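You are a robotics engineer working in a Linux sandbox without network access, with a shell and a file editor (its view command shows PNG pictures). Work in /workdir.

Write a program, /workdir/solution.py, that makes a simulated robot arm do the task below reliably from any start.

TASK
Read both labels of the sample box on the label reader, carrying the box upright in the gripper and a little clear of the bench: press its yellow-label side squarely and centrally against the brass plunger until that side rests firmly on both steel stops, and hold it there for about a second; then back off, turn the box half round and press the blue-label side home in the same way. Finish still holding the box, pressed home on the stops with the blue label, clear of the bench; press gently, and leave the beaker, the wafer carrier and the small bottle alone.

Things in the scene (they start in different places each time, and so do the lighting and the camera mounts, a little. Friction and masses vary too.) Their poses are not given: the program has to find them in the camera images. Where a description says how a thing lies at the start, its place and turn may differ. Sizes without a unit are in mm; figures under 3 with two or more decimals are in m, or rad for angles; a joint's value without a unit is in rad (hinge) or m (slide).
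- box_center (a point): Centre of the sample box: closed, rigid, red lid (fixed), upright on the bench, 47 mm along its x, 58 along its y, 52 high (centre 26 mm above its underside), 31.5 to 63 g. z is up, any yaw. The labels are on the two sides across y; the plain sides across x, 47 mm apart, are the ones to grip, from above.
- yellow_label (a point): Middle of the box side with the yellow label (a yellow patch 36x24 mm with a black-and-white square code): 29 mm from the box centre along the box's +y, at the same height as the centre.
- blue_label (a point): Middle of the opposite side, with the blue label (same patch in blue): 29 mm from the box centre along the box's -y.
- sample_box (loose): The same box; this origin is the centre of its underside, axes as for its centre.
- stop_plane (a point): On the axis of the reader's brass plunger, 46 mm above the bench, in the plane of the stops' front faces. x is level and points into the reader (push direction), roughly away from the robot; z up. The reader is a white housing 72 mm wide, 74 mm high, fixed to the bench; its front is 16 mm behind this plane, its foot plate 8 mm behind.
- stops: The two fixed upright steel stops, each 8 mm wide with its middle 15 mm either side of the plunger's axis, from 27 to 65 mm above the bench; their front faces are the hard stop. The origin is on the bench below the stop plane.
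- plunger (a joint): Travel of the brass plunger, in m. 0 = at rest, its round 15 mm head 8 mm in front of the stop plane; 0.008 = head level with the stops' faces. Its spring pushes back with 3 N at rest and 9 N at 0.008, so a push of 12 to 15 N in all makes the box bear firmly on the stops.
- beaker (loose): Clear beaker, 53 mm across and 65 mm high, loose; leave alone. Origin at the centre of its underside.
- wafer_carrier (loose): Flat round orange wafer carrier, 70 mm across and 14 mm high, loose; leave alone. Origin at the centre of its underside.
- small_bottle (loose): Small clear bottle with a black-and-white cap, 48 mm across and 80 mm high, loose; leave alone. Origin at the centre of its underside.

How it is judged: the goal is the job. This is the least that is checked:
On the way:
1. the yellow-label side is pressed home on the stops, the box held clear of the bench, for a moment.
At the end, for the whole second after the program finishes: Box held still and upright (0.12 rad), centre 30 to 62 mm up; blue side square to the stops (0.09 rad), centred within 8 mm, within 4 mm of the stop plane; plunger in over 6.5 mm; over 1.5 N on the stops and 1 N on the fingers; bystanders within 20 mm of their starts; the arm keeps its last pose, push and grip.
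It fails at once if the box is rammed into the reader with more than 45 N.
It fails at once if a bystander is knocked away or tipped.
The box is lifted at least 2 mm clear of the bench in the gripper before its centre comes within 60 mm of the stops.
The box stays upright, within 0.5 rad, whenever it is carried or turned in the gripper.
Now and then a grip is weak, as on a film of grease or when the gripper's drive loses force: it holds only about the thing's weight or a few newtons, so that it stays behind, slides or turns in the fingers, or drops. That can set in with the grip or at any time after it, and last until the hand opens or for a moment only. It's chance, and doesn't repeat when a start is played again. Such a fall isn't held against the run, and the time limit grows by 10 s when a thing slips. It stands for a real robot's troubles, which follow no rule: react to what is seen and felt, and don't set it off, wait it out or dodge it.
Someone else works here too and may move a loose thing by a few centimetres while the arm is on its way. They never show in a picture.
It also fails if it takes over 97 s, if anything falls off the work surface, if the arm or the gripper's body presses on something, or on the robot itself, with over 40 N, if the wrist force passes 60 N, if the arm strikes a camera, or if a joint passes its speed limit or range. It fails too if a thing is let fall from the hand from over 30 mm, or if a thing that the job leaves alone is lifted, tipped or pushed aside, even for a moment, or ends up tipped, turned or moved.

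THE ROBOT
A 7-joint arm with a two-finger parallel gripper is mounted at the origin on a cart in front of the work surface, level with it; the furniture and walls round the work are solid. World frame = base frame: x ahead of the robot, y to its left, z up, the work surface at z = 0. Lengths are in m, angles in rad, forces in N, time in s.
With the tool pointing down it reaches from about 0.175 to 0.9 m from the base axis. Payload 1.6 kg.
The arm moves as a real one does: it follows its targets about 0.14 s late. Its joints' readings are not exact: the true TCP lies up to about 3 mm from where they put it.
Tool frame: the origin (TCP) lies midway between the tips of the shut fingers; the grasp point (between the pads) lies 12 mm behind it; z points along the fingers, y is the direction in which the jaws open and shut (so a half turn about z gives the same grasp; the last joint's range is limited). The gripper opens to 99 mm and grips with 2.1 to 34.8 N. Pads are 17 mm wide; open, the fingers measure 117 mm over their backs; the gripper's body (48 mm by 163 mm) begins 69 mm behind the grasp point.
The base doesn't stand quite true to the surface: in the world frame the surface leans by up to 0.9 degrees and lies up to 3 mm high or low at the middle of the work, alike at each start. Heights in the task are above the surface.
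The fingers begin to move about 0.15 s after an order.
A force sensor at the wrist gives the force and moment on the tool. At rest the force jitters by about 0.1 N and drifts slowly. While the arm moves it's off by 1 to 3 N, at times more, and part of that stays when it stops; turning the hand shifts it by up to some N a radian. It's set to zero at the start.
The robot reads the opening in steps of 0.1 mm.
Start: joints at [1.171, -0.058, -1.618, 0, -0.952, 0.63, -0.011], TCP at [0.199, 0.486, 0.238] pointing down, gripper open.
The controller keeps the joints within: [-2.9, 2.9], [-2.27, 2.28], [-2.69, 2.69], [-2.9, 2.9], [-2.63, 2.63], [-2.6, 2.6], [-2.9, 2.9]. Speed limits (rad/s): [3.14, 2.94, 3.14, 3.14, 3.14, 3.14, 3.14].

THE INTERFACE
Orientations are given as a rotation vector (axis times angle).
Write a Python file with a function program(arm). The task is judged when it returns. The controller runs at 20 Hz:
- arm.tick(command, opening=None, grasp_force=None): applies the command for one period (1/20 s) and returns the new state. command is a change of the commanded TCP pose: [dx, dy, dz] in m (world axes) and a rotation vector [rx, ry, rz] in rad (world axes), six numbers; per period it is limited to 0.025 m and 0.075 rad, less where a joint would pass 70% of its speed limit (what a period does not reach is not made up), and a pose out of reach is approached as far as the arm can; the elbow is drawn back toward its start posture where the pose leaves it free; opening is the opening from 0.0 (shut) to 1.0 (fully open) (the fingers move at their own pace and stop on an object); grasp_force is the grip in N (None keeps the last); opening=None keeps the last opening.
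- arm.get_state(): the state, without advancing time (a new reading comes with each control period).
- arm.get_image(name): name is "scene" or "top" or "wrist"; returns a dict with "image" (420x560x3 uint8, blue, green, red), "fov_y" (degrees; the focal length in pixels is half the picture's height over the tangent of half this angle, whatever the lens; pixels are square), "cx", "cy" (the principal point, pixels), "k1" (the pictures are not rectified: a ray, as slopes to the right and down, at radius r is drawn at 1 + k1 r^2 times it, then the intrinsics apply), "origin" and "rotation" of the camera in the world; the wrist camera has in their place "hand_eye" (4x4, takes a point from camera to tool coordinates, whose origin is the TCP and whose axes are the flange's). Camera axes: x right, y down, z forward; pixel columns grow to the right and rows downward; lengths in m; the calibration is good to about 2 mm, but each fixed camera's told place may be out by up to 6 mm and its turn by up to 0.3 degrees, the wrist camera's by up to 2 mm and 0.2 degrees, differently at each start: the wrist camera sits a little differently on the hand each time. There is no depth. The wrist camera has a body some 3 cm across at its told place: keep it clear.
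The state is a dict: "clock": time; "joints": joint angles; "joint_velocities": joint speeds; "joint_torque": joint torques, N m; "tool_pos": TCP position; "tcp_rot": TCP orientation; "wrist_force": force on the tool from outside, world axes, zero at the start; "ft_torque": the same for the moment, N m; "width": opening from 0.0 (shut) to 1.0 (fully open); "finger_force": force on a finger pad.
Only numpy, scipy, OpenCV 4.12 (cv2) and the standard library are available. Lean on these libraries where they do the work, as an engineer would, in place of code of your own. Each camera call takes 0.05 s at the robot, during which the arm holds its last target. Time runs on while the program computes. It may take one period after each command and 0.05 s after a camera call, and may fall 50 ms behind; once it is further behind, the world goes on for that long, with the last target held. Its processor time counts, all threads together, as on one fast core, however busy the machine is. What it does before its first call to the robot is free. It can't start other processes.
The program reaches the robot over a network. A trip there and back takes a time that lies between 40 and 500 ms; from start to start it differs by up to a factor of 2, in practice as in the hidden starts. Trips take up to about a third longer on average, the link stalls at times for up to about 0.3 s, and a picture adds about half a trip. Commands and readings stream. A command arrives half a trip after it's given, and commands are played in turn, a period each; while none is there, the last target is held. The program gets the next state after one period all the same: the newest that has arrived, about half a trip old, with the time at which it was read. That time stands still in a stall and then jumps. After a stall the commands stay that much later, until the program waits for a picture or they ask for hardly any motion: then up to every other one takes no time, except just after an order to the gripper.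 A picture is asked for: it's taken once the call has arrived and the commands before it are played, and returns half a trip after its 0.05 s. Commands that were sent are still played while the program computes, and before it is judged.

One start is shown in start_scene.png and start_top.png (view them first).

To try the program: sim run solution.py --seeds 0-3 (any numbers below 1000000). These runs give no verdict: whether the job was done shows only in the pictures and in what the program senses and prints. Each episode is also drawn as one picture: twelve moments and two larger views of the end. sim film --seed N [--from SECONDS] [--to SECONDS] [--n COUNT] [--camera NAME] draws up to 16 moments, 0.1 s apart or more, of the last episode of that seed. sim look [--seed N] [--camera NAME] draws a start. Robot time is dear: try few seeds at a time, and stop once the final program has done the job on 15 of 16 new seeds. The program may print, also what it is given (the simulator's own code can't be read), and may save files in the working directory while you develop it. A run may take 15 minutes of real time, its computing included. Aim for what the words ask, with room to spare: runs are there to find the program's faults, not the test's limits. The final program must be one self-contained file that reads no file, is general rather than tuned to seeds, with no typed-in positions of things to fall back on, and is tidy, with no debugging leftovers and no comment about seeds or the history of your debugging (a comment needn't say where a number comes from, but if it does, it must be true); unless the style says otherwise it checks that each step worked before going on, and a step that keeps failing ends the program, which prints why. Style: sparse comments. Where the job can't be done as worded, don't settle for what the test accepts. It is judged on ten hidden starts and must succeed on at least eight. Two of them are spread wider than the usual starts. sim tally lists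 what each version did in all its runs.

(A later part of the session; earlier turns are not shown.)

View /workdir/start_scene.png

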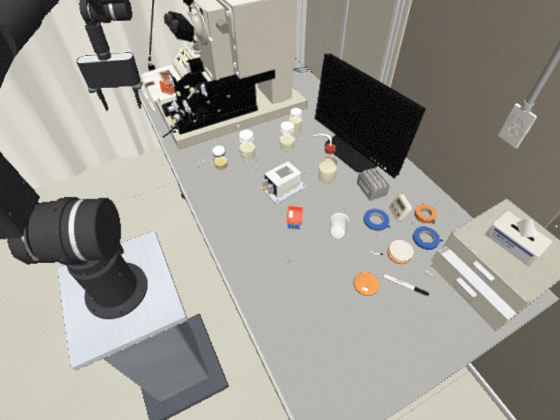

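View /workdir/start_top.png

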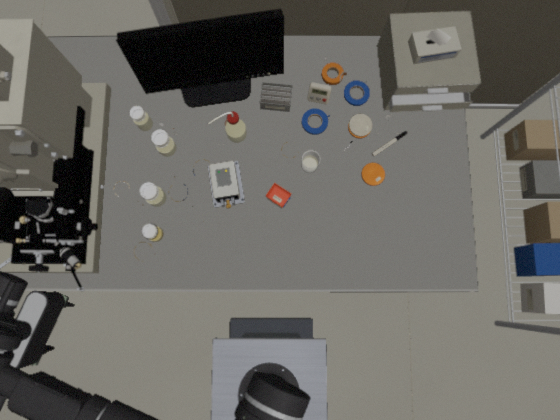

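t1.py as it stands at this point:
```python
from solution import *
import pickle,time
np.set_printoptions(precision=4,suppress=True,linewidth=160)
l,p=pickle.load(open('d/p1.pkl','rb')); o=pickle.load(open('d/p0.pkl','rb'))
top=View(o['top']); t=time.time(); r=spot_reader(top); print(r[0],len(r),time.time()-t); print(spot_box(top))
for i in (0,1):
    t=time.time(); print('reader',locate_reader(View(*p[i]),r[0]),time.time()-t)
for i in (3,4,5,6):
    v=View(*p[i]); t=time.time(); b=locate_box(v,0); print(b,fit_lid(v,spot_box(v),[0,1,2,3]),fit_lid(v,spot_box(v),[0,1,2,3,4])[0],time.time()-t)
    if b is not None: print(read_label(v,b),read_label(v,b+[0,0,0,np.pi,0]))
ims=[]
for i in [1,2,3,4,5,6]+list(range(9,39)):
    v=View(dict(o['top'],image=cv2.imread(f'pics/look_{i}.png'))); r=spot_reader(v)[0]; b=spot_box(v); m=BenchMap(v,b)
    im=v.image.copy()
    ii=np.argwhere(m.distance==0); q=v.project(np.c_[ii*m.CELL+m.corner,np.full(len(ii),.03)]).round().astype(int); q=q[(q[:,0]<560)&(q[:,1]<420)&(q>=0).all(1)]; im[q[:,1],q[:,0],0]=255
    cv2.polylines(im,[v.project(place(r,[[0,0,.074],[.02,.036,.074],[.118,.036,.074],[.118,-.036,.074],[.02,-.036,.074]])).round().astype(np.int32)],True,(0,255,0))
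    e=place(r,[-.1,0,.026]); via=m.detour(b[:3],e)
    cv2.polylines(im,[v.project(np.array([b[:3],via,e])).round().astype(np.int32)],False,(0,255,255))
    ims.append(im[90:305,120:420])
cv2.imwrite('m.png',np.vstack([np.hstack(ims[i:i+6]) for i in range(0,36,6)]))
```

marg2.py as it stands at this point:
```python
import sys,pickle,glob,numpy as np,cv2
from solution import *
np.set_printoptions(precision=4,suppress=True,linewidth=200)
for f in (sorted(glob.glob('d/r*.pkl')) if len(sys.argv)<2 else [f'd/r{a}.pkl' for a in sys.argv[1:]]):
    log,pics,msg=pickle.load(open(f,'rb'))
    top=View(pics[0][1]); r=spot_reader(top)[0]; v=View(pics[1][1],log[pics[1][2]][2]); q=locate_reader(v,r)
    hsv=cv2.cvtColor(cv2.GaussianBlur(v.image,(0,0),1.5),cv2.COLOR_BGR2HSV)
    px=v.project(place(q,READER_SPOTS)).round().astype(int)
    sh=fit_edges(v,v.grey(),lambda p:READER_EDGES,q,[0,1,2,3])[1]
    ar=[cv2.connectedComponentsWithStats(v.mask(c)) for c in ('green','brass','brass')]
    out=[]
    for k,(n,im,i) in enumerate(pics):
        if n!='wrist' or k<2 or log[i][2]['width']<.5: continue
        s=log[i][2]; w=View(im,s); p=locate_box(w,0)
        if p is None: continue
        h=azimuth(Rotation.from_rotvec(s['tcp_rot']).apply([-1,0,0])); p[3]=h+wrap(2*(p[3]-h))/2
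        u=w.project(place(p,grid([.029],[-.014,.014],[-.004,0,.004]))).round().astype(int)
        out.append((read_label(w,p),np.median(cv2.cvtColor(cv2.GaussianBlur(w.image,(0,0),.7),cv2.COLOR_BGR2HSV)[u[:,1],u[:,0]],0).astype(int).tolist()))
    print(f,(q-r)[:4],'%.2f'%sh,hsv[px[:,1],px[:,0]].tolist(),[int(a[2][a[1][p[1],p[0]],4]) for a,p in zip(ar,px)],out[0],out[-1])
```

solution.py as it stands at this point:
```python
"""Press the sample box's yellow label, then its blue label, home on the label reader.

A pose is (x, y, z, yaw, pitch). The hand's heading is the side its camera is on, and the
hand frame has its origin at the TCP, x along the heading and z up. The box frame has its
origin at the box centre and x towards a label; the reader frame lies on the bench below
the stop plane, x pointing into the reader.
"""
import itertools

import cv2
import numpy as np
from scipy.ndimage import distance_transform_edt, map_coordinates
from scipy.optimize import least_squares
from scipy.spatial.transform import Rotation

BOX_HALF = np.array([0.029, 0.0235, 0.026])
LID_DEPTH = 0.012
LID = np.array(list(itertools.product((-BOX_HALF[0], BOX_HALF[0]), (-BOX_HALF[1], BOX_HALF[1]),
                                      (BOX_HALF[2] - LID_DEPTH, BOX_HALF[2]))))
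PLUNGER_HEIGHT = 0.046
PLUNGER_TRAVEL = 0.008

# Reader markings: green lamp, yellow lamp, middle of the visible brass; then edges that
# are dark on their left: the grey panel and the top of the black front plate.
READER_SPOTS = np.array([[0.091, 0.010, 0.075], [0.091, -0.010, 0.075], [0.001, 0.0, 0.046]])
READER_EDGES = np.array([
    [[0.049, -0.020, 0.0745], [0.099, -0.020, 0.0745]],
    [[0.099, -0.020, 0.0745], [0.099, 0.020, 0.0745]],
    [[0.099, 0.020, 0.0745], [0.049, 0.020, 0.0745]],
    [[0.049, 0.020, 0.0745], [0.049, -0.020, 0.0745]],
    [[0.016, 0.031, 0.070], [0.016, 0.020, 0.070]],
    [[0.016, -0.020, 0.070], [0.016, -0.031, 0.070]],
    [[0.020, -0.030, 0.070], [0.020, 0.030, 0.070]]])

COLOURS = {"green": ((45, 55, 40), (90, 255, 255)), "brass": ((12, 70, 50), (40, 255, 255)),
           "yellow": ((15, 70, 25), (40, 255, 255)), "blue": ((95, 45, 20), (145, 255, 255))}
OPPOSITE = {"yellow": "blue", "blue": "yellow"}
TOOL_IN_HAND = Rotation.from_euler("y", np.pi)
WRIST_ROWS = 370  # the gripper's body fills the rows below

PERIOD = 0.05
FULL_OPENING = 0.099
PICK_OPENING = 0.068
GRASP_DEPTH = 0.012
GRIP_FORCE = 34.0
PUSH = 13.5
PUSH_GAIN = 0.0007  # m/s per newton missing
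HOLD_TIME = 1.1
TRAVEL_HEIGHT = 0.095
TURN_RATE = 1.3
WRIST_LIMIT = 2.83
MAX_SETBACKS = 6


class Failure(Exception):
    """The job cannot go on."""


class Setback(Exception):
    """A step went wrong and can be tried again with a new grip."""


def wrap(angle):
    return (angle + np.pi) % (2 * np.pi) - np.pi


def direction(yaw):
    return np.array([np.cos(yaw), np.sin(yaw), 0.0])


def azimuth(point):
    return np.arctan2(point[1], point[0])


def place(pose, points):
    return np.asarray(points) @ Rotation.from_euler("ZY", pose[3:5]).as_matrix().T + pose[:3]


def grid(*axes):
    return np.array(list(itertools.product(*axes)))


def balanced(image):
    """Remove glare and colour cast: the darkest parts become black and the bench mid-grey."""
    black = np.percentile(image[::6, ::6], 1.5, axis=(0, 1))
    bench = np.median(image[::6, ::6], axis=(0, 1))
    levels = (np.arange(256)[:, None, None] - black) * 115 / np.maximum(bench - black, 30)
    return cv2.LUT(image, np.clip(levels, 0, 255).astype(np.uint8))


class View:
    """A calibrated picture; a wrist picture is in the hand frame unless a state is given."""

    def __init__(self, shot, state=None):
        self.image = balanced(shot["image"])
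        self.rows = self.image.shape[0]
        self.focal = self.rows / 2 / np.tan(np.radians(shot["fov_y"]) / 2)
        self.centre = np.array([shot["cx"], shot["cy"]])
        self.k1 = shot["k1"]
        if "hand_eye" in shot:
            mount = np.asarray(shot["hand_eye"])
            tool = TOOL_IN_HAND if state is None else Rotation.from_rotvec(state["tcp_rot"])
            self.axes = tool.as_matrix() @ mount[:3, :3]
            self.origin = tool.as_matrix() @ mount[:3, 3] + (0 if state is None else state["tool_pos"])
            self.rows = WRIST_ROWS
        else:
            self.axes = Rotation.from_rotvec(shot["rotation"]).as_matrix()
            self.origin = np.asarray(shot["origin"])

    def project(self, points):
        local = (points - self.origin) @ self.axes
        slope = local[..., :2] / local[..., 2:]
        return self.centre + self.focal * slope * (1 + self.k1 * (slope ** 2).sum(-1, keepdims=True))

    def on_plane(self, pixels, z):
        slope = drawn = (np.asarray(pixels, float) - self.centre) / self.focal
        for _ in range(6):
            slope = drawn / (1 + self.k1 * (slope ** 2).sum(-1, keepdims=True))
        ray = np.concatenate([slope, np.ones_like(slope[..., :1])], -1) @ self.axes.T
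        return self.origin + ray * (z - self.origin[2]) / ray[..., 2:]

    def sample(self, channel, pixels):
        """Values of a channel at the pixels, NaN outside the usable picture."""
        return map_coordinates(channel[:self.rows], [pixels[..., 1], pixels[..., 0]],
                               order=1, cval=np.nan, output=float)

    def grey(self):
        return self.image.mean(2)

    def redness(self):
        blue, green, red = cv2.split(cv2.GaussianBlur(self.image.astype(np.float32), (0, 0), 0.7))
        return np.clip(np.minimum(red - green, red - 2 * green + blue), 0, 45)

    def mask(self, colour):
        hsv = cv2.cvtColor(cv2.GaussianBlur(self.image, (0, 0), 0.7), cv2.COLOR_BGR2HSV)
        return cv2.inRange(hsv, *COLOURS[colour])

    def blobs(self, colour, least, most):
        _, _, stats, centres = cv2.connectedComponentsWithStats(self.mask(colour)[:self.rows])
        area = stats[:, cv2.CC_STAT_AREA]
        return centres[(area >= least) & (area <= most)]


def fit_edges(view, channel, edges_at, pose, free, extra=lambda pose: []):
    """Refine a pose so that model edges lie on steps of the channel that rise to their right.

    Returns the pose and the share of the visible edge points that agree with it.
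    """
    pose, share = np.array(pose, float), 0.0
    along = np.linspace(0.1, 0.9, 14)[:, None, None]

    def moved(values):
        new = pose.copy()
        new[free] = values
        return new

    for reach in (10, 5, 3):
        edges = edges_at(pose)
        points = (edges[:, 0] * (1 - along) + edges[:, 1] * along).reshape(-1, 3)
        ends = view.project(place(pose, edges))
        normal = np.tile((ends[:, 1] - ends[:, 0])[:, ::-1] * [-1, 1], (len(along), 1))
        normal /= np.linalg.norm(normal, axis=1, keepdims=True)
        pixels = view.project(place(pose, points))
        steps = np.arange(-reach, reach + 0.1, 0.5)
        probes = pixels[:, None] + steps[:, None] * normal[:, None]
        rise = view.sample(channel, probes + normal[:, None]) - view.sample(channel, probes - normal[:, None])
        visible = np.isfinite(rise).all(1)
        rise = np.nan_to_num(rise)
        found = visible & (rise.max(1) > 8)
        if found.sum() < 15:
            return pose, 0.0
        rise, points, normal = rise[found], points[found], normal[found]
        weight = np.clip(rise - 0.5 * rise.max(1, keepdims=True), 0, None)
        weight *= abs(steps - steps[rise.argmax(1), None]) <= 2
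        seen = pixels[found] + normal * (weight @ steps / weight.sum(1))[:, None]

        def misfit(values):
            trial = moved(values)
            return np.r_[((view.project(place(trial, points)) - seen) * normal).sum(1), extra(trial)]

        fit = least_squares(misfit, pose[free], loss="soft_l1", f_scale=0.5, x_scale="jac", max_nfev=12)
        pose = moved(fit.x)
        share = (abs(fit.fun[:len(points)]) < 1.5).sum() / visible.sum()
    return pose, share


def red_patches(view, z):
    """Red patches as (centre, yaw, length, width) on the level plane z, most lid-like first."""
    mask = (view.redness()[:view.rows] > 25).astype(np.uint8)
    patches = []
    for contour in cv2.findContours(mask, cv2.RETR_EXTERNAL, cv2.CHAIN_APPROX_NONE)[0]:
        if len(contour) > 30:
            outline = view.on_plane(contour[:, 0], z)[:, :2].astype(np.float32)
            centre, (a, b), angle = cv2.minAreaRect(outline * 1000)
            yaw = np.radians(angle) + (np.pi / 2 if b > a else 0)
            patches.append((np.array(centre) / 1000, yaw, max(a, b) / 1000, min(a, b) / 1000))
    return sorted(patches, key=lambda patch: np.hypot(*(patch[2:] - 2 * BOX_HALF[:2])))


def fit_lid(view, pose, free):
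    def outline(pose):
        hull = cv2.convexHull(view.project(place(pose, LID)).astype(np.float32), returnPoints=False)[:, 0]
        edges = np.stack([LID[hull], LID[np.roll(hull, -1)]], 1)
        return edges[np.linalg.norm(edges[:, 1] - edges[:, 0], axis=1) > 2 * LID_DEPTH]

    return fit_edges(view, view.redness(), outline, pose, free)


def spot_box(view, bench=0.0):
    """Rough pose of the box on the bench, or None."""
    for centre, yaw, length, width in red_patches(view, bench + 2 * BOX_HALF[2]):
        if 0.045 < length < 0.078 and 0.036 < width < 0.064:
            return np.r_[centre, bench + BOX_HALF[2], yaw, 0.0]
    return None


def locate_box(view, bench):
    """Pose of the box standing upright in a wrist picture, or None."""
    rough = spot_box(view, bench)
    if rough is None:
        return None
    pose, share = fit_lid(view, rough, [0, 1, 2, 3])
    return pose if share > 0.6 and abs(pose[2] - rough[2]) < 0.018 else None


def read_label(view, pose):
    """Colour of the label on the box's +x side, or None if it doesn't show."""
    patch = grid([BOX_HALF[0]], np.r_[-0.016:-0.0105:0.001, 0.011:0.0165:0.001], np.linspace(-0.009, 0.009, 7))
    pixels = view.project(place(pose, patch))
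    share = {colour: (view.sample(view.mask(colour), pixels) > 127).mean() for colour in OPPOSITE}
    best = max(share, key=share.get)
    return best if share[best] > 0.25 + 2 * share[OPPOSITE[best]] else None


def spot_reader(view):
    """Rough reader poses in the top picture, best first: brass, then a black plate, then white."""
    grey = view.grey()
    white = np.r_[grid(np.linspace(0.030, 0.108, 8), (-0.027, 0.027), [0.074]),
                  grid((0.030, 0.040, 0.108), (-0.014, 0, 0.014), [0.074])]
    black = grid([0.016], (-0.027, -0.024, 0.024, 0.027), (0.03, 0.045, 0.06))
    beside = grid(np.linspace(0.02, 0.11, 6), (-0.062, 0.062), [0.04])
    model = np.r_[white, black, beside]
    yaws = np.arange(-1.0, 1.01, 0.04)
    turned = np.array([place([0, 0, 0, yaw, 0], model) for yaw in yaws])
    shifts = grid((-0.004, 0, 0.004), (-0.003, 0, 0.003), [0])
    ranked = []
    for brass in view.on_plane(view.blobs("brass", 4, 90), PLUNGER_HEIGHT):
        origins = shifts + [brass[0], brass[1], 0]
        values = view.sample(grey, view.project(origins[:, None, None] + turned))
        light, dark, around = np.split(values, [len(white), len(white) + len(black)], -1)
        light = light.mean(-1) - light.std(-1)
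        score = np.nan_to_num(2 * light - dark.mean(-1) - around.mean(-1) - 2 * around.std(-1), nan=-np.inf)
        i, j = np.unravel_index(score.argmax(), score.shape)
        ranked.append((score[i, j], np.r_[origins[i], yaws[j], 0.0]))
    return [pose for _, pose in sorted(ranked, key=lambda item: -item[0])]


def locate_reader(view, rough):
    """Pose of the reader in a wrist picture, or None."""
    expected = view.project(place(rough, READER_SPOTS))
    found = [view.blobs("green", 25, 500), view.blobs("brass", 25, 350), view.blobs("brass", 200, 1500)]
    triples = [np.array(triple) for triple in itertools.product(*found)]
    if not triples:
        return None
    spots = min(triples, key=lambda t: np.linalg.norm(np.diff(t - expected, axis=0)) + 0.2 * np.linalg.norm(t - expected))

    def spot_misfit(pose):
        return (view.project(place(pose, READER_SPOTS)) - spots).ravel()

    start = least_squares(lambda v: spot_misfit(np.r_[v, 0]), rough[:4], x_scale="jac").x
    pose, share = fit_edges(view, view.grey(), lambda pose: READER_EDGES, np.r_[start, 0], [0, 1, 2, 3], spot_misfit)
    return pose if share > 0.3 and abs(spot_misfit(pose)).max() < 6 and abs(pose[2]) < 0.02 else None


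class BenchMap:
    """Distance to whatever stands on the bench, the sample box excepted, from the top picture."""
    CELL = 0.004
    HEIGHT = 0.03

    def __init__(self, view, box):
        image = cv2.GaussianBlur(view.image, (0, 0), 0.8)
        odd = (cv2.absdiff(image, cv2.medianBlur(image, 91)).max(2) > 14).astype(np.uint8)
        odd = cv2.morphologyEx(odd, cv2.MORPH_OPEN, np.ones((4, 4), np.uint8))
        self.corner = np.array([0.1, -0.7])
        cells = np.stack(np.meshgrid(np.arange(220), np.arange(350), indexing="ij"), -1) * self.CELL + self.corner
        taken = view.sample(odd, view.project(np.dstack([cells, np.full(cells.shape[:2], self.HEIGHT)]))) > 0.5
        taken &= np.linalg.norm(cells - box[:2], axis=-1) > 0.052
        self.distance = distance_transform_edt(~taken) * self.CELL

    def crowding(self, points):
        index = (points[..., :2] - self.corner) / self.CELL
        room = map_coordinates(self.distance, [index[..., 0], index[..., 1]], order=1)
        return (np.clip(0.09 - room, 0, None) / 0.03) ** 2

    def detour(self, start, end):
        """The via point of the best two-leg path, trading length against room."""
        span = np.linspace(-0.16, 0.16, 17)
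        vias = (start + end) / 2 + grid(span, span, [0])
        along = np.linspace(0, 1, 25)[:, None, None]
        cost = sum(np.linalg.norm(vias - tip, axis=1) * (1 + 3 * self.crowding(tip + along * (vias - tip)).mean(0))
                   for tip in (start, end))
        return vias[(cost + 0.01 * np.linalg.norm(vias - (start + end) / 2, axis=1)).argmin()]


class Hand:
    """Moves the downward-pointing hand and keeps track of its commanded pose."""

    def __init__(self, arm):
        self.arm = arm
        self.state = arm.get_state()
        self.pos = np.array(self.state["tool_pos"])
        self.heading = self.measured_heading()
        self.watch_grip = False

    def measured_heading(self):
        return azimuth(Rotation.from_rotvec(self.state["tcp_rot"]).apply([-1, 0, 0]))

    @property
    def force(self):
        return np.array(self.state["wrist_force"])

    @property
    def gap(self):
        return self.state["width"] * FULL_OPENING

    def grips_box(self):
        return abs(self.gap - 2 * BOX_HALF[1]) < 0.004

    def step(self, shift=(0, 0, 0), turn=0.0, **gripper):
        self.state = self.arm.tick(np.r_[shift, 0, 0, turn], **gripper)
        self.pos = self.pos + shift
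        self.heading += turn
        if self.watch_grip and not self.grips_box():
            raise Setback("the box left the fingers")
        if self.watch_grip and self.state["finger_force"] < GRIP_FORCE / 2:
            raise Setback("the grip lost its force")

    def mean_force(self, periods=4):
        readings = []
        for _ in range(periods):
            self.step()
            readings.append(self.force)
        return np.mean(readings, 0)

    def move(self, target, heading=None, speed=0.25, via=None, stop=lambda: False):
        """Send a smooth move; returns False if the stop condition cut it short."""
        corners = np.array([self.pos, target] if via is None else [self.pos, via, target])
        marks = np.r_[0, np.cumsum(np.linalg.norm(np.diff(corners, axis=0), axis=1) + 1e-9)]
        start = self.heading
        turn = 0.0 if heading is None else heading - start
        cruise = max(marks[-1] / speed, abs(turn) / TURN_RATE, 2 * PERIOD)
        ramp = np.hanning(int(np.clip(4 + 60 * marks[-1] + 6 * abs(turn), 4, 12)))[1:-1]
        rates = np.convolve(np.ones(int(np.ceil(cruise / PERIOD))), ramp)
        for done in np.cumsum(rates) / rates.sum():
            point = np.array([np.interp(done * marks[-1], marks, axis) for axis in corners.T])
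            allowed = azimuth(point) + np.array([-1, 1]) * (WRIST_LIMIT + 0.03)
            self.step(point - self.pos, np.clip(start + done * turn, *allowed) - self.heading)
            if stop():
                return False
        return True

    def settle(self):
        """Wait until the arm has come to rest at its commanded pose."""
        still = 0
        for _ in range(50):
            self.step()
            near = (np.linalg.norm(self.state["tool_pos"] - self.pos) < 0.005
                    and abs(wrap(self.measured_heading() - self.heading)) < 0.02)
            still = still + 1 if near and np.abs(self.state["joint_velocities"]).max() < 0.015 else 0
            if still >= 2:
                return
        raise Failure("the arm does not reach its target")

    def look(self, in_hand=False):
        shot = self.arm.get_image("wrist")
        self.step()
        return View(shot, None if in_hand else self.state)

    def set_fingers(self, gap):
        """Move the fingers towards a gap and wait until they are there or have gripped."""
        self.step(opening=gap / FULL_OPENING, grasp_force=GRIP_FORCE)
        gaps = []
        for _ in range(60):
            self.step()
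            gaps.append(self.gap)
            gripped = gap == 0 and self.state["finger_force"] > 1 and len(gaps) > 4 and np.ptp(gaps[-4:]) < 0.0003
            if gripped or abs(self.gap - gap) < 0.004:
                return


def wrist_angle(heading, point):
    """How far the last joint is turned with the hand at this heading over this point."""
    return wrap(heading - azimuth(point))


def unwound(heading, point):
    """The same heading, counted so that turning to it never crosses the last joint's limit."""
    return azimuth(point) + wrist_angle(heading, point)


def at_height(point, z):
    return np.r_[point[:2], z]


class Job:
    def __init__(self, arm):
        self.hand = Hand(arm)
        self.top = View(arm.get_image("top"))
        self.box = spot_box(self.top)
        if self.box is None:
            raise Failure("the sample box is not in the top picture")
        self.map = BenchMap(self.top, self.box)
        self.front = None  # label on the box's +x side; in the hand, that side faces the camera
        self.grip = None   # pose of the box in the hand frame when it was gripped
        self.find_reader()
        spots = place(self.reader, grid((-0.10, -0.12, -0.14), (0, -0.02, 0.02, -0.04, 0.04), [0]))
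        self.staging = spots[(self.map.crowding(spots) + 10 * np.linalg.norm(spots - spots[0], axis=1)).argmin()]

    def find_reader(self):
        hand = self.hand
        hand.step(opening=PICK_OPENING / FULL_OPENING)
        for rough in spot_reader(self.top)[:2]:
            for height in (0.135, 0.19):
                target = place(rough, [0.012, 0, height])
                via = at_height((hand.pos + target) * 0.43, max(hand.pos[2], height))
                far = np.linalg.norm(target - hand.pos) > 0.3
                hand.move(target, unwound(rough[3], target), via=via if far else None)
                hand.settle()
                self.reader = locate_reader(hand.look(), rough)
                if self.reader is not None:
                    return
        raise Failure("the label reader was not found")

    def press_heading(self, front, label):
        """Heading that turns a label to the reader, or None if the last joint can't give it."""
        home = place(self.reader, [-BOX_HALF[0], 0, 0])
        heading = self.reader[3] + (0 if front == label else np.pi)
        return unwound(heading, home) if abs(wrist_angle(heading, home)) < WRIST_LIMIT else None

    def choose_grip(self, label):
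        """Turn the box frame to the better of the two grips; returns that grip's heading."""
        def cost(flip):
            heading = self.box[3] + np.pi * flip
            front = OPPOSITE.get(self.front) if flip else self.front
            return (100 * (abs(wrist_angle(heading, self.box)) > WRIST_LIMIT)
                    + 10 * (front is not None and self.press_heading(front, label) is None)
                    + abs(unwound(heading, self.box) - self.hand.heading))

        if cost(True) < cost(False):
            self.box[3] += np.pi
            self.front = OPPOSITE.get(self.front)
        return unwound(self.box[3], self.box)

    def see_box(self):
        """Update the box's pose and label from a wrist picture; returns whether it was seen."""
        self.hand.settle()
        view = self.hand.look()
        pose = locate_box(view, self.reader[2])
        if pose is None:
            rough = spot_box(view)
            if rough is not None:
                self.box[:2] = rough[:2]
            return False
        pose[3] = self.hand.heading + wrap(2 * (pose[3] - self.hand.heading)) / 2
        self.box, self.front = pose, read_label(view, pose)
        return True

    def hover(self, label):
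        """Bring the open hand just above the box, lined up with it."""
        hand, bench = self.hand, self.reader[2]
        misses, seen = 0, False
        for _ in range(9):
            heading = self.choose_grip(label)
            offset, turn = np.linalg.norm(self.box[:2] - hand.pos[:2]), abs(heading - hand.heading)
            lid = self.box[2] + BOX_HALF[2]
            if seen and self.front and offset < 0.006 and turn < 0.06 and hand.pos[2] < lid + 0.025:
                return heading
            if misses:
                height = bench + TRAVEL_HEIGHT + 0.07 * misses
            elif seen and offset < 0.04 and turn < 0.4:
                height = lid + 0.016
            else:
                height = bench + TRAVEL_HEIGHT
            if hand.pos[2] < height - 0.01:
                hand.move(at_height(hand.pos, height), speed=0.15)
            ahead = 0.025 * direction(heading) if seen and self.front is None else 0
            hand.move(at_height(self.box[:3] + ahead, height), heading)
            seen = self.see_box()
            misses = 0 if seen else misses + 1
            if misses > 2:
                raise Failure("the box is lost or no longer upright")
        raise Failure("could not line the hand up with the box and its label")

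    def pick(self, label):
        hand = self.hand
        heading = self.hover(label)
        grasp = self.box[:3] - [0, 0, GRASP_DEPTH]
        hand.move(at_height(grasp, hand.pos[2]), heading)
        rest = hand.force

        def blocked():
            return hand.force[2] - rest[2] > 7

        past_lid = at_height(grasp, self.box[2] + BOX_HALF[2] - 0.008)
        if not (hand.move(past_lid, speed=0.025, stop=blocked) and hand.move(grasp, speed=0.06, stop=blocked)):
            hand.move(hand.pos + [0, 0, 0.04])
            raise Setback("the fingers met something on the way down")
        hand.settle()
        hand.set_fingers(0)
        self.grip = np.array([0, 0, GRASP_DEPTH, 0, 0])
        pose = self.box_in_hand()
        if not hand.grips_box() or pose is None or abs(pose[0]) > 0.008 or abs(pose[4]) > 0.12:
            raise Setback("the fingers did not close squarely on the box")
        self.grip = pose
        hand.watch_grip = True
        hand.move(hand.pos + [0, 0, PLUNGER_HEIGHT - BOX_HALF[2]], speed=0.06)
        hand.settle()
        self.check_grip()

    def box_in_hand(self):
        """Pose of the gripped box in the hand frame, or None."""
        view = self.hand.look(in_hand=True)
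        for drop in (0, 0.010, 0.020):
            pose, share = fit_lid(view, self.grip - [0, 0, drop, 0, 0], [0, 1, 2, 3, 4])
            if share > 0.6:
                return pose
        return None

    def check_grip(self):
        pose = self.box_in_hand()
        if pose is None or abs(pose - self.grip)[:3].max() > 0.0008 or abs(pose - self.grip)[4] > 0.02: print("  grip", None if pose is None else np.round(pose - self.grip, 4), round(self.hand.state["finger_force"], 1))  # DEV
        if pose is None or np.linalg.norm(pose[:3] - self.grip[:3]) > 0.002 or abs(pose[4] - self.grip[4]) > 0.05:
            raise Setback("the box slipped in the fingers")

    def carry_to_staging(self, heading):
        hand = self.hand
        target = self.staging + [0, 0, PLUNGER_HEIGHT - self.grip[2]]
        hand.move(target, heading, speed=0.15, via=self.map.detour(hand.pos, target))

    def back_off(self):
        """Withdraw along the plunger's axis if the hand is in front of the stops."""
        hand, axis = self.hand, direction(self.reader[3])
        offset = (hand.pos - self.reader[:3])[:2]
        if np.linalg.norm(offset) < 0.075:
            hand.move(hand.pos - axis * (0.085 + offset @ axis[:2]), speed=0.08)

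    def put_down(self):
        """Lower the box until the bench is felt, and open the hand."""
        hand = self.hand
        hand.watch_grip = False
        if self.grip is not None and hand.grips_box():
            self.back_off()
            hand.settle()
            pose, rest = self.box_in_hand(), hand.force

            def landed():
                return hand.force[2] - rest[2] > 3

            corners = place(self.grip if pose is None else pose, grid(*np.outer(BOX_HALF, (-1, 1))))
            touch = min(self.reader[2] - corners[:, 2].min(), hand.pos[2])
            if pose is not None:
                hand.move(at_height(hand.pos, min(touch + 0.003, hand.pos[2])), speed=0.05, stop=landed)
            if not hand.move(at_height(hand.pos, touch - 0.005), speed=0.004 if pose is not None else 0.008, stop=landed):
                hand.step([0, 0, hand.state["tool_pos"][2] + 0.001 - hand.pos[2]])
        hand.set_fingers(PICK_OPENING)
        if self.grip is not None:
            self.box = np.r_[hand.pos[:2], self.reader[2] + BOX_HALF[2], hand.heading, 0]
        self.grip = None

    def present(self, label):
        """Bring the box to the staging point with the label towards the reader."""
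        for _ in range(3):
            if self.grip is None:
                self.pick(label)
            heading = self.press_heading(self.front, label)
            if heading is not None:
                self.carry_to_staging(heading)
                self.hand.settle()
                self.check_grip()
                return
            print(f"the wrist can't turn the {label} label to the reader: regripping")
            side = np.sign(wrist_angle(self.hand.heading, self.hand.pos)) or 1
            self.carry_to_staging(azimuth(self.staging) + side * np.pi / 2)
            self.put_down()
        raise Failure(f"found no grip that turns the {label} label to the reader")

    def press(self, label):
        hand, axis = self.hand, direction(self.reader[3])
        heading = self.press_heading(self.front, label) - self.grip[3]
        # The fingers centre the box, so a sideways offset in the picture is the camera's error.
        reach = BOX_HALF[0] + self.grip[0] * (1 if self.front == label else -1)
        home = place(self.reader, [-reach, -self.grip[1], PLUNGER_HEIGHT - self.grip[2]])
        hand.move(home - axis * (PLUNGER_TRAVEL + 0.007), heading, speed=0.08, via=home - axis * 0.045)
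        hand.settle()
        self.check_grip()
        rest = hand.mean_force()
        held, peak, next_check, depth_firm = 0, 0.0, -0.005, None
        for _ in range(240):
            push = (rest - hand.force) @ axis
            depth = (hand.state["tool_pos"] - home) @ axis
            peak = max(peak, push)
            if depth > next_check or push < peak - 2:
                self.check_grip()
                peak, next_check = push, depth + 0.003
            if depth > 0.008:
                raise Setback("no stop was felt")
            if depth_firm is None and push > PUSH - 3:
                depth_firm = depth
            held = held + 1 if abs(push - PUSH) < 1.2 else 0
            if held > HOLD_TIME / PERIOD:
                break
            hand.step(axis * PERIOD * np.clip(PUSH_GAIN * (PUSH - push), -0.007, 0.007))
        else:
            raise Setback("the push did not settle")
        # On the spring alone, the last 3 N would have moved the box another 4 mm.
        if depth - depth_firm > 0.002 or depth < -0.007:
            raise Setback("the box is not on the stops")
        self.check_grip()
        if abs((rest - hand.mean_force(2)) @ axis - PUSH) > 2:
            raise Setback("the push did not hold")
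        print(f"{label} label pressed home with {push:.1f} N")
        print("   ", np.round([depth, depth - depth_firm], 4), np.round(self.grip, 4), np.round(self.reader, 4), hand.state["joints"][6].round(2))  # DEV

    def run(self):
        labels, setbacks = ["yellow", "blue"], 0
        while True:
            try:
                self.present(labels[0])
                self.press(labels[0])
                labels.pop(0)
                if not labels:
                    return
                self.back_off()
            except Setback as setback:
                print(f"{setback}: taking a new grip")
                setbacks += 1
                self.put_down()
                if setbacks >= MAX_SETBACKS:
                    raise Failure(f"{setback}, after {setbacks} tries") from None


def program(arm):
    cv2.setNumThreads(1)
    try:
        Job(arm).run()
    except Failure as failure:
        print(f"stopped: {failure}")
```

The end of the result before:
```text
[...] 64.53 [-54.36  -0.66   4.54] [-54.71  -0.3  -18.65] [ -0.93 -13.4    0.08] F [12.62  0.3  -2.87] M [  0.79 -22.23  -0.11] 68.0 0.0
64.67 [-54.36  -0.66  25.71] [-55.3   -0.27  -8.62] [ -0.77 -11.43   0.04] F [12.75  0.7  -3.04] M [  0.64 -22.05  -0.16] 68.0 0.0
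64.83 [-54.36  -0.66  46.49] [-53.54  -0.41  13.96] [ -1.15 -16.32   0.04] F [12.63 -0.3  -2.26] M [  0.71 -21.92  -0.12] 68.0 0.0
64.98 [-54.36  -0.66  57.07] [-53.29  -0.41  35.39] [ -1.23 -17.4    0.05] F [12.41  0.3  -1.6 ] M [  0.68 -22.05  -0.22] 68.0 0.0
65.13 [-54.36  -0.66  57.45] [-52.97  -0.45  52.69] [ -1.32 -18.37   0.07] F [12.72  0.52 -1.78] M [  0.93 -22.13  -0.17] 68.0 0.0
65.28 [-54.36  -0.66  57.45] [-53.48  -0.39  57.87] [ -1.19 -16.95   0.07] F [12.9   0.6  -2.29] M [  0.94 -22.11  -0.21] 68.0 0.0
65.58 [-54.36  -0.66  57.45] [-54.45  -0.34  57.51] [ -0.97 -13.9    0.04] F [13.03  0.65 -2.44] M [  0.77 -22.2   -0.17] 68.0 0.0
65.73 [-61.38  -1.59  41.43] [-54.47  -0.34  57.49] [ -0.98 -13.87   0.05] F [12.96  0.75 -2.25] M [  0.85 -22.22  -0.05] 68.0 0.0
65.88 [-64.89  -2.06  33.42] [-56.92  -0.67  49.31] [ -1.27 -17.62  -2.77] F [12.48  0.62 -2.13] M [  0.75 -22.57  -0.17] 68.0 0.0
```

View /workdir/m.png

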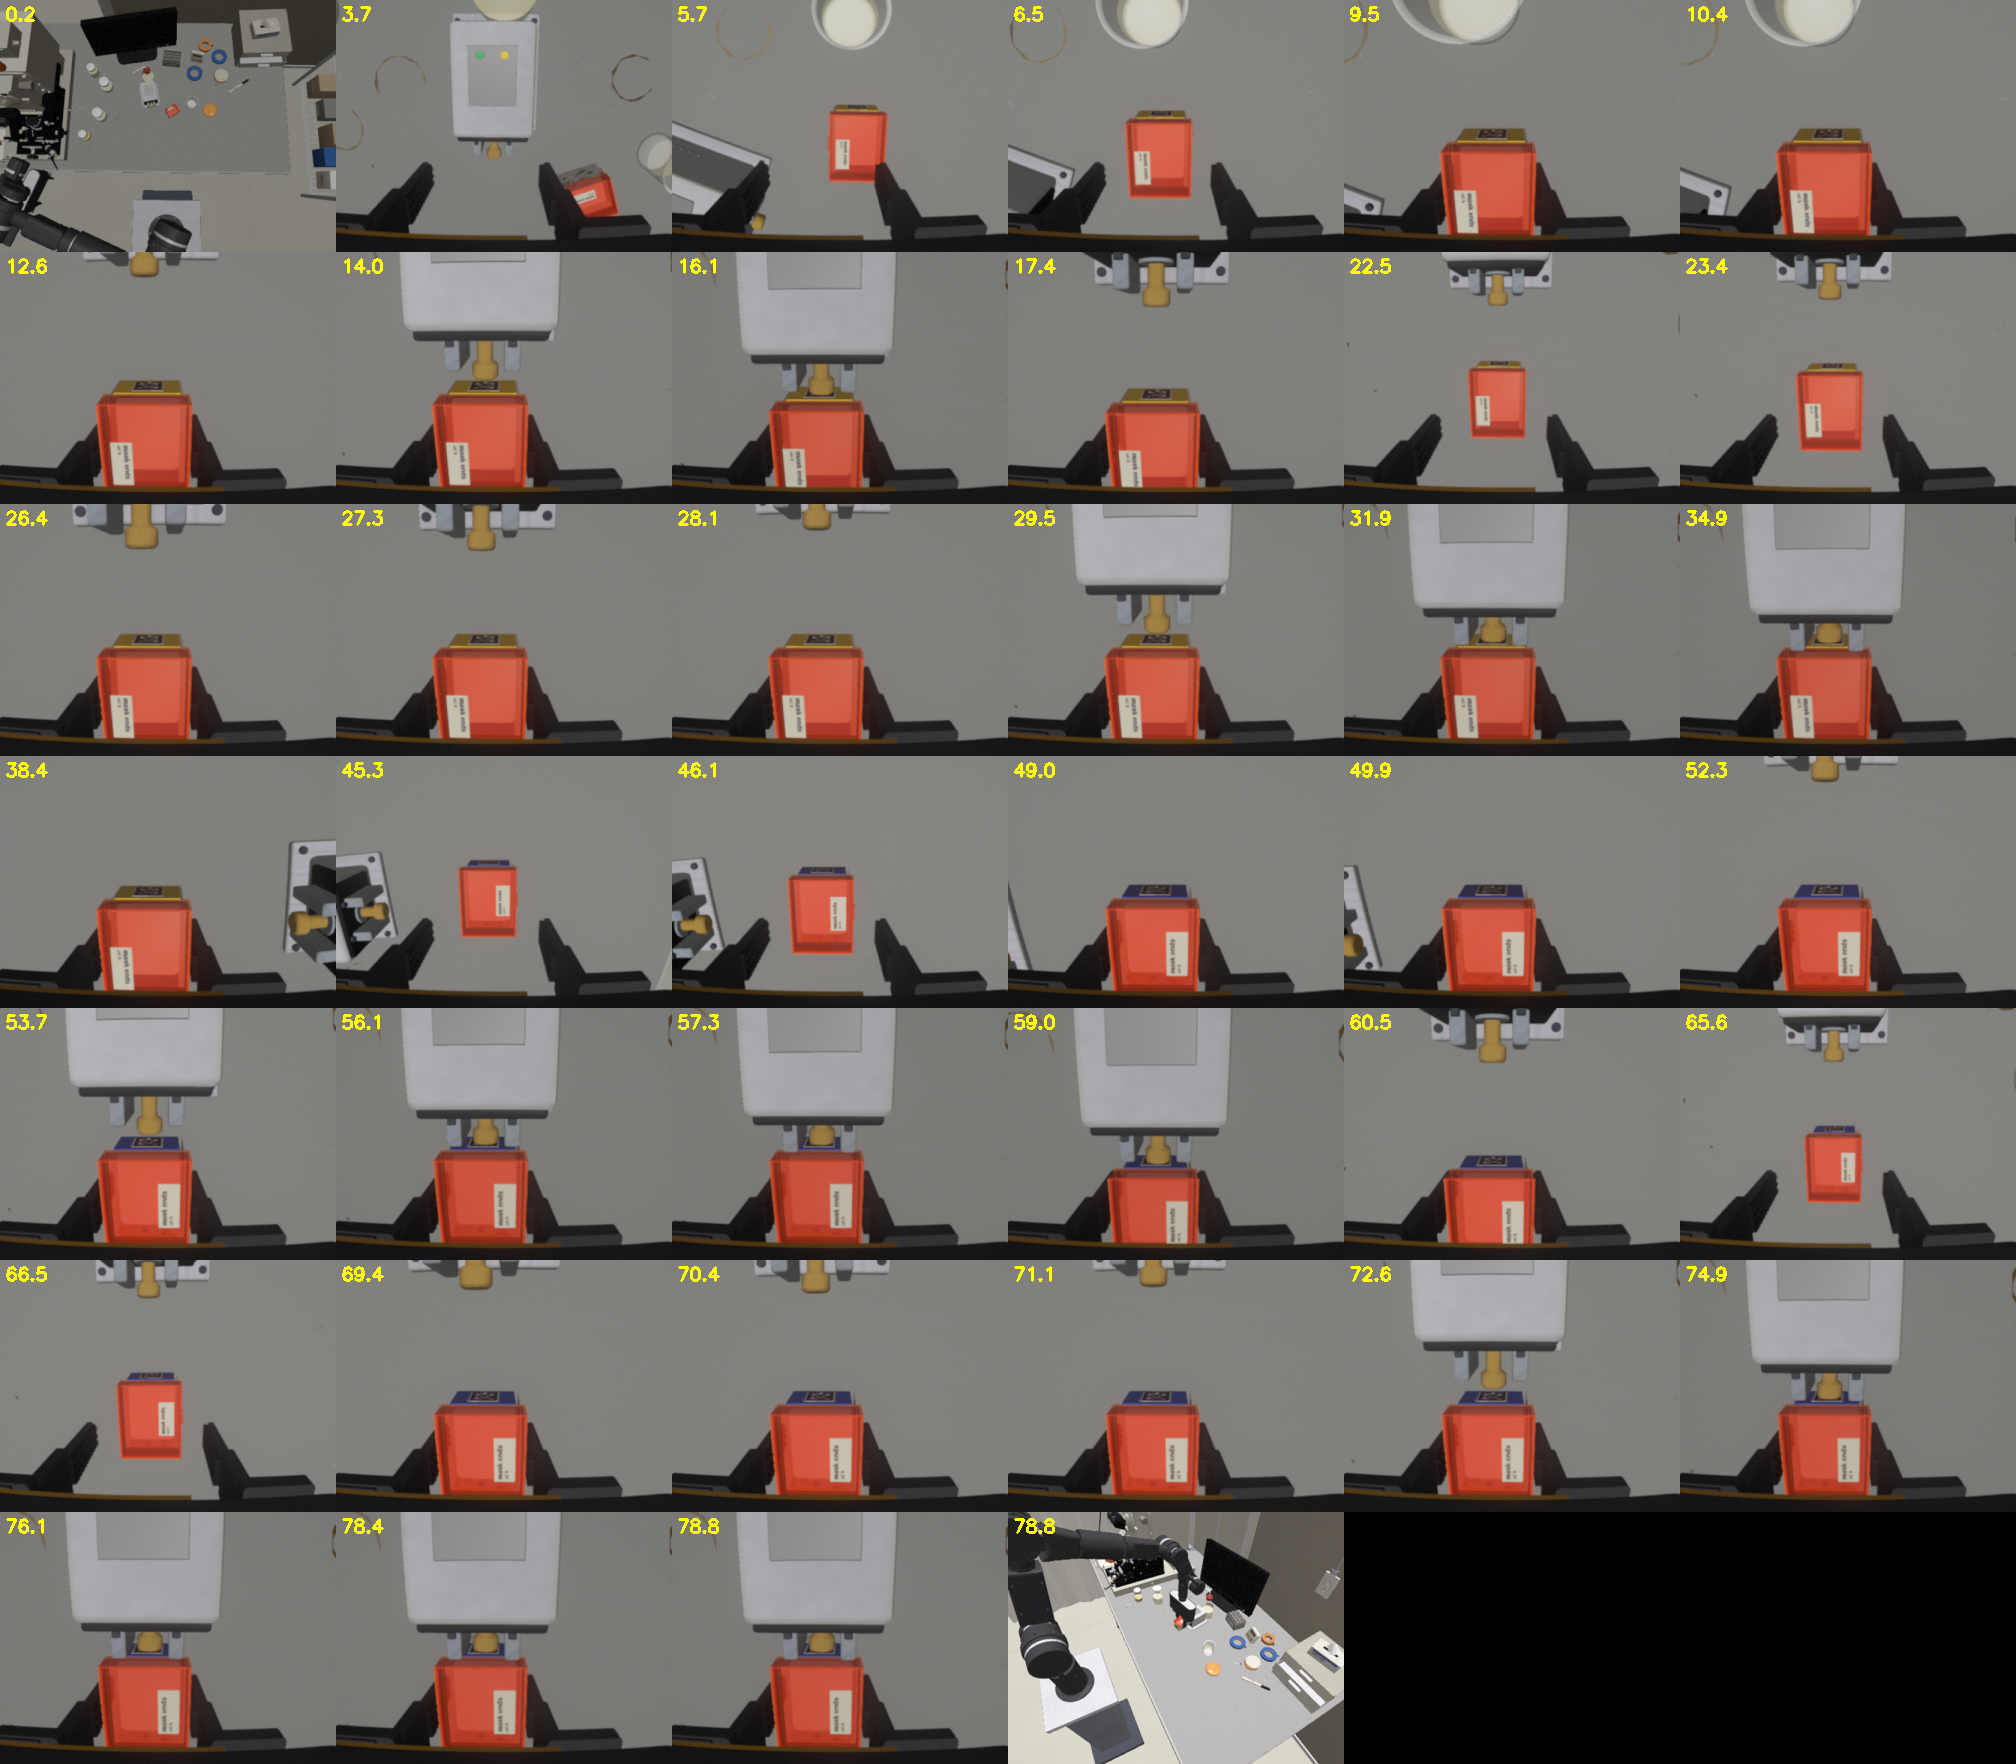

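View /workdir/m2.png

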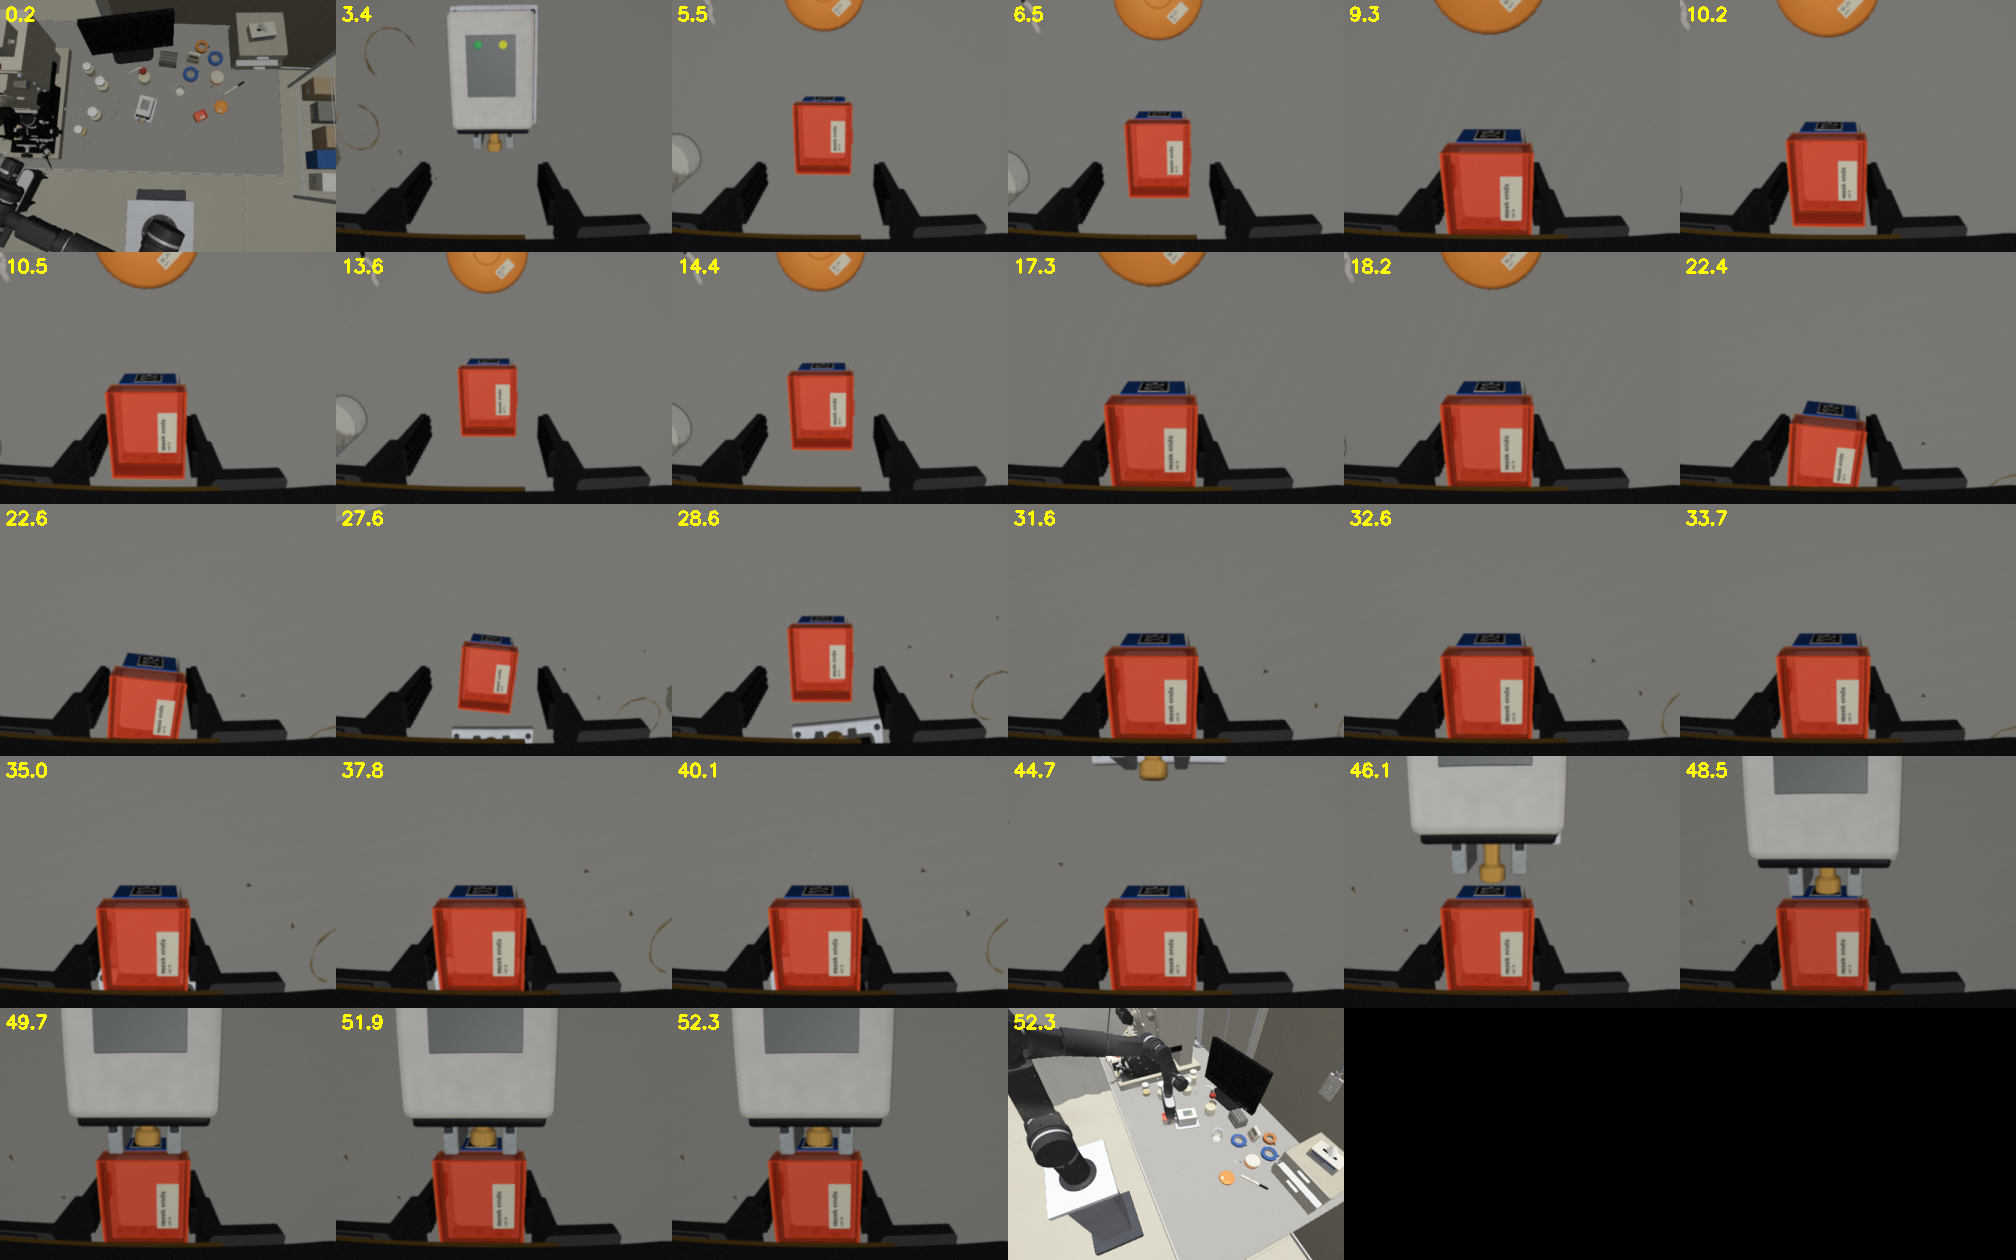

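```bash
cd /workdir; python3 - <<'E'
s=open('solution.py').read()
def rep(a,b):
    global s
    assert s.count(a)==1,a
    s=s.replace(a,b)
rep('"""Rough reader poses in the top picture, best first: brass, then a black plate, then white."""','"""Rough reader pose in the top picture, or None: brass before a black plate and a white top."""')
rep('''    ranked = []
    for brass in view.on_plane(view.blobs("brass", 4, 90), PLUNGER_HEIGHT):
''','''    best, best_score = None, 0.0
    for brass in view.on_plane(view.blobs("brass", 4, 90), PLUNGER_HEIGHT):
        if np.hypot(*brass[:2]) > REACH:
            continue
''')
rep('''        ranked.append((score[i, j], np.r_[origins[i], yaws[j], 0.0]))
    return [pose for _, pose in sorted(ranked, key=lambda item: -item[0])]
''','''        if score[i, j] > best_score:
            best, best_score = np.r_[origins[i], yaws[j], 0.0], score[i, j]
    return best
''')
a=s.index('class Job:'); b=s.index('    def press_heading')
s=s[:a]+'''class Job:
    def __init__(self, arm):
        self.hand = Hand(arm)
        top = View(arm.get_image("top"))
        self.box, rough_reader = spot_box(top), spot_reader(top)
        if self.box is None or rough_reader is None:
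            raise Failure("the top picture does not show both the box and the reader")
        self.map = BenchMap(top, self.box)
        self.front = None  # label on the box's +x side; in the hand, that side faces the camera
        self.grip = None   # pose of the box in the hand frame when it was gripped
        self.reader = self.survey_reader(rough_reader)
        spots = place(self.reader, grid((-STAND_BACK, -STAND_BACK - 0.02), (0, -0.02, 0.02, -0.04, 0.04), [0]))
        self.staging = spots[(self.map.crowding(spots) + 15 * np.linalg.norm(spots - spots[0], axis=1)).argmin()]

    def survey_reader(self, rough):
        hand = self.hand
        hand.step(opening=PICK_OPENING / FULL_OPENING)
        for height in (0.135, 0.19):
            target = place(rough, [0.012, 0, height])
            inward = at_height((hand.pos + target) * 0.43, max(hand.pos[2], height))
            far = np.linalg.norm(target - hand.pos) > 0.2
            hand.move(target, unwound(rough[3], target), via=inward if far else None)
            hand.settle()
            pose = locate_reader(hand.look(), rough)
            if pose is not None:
                return pose
        raise Failure("the wrist camera does not find the reader")

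'''+s[b:]
rep('TRAVEL_HEIGHT = 0.095\n','TRAVEL_HEIGHT = 0.095\nSTAND_BACK = 0.09  # from the stop plane to where the box is turned or put down\nREACH = 0.9\n')
rep('(0.085 + offset','(STAND_BACK + offset')
rep('''    def box_in_hand(self):
        """Pose of the gripped box in the hand frame, or None."""
        view = self.hand.look(in_hand=True)
        for drop in (0, 0.010, 0.020):
            pose, share = fit_lid(view, self.grip - [0, 0, drop, 0, 0], [0, 1, 2, 3, 4])
''','''    def box_in_hand(self, search=False):
        """Pose of the gripped box in the hand frame, or None."""
        view = self.hand.look(in_hand=True)
        shifts = grid((0, -0.009, 0.009), [0], (0, -0.010, -0.020), [0], [0])
        for shift in shifts if search else shifts[:1]:
            pose, share = fit_lid(view, self.grip + shift, [0, 1, 2, 3, 4])
''')
rep('''        pose = self.box_in_hand()
        if not hand.grips_box()''','''        pose = self.box_in_hand(search=True)
        if not hand.grips_box()''')
rep('pose, rest = self.box_in_hand(), hand.force','pose, rest = self.box_in_hand(search=True), hand.force')
rep('''            hand.step(axis * PERIOD * np.clip(PUSH_GAIN * (PUSH - push), -0.007, 0.007))''','''            hand.step(axis * PERIOD * (CREEP_SPEED if push < PUSH / 2 else PUSH_GAIN * (PUSH - push)))''')
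rep('HOLD_TIME = 1.1\n','CREEP_SPEED = 0.007\nHOLD_TIME = 1.1\n')
open('solution.py','w').write(s)
E
sed -i 's/spot_reader(v)\[0\]/spot_reader(v)/' t1.py; sed -i 's/spot_reader(top)\[0\]/spot_reader(top)/' marg2.py
python3 - <<'E'
import pickle,cv2,numpy as np,solution as S,inspect
src=inspect.getsource(S.spot_reader).replace('        if score[i, j] >','        L.append(score[i,j])\n        if score[i, j] >'); exec(src,S.__dict__)
o=pickle.load(open('d/p0.pkl','rb')); r=[]
for i in [1,2,3,4,5,6]+list(range(9,39)):
    S.L=[]; S.spot_reader(S.View(dict(o['top'],image=cv2.imread(f'pics/look_{i}.png')))); r.append(np.sort(S.L)[-2:].round().tolist())
print(r)
E
mk(){ (cat solution.py rec.py inj.py; echo "FAULTS=$2") > $1; }
mk fc.py "[(1,lambda f,s:f.get('press',{}).get('held',0)>5,'loose'),(2,lambda f,s:f.get('move',{}).get('done',0)>.5 and 'carry_to_staging' in f,'blip')]"
sim run fc.py --seeds 14-15
```

```text
[[-4.0, 199.0], [1.0, 212.0], [14.0, 162.0], [-1.0, 188.0], [-13.0, 157.0], [4.0, 178.0], [-2.0, 148.0], [-24.0, 159.0], [-2.0, 163.0], [-21.0, 164.0], [14.0, 147.0], [13.0, 213.0], [11.0, 175.0], [-1.0, 141.0], [-14.0, 170.0], [-3.0, 165.0], [-22.0, 188.0], [-13.0, 186.0], [10.0, 182.0], [4.0, 147.0], [4.0, 148.0], [-11.0, 174.0], [1.0, 176.0], [-3.0, 154.0], [-13.0, 171.0], [-2.0, 133.0], [-4.0, 153.0], [-2.0, 189.0], [-17.0, 146.0], [11.0, 164.0], [-9.0, 165.0], [-3.0, 176.0], [-12.0, 181.0], [-12.0, 185.0], [-7.0, 178.0], [2.0, 186.0]]
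seed 14: ran (81.73 s)
  peaks (forces smoothed over 0.04 s; joint_speed as a share of its limit): {'wrist_N': 13.65, 'joint_speed': 0.42}
  printed:
    20.4 INJECT loose
    20.8   grip None 34.0
    20.8 the box slipped in the fingers: taking a new grip
    37.5 INJECT blip
    38.7   grip None 34.0
    38.7 the box slipped in the fingers: taking a new grip
    54.3 yellow label pressed home with 13.3 N
    54.3     [-0.0019 -0.0001] [-0.0005 -0.0012  0.0097  0.0017  0.0046] [6.001e-01 9.060e-02 1.000e-04 2.467e-01 0.000e+00] -0.11
    55.4 the wrist can't turn the blue label to the reader: regripping
    78.9 blue label pressed home with 13.3 N
    78.9     [-0.0011 -0.    ] [ 0.0003 -0.0013  0.0078  0.0004 -0.0042] [6.001e-01 9.060e-02 1.000e-04 2.467e-01 0.000e+00] -0.11
    log 63177
seed 15: ran (67.39 s)
  peaks (forces smoothed over 0.04 s; joint_speed as a share of its limit): {'wrist_N': 13.85, 'joint_speed': 0.41}
  printed:
    20.2 INJECT loose
    20.7   grip None 34.0
    20.7 the box slipped in the fingers: taking a new grip
    37.3 INJECT blip
    38.3   grip [-0.0072 -0.0006 -0.0226  0.0711 -0.007 ] 34.0
    38.3 the box slipped in the fingers: taking a new grip
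    53.4 yellow label pressed home with 13.3 N
    53.4     [-0.0018 -0.    ] [-0.0002  0.0011  0.0097 -0.0006  0.0112] [ 0.532   0.1983  0.0006 -0.3268  0.    ] 0.7
    64.7 blue label pressed home with 13.3 N
    64.7     [-0.0016 -0.    ] [-0.0002  0.0011  0.0097 -0.0006  0.0112] [ 0.532   0.1983  0.0006 -0.3268  0.    ] -2.44
    log 03297
seed 14 drawn, picture: /workdir/pics/film_18_14.png
seed 15 drawn, picture: /workdir/pics/film_18_15.png
2 run
```

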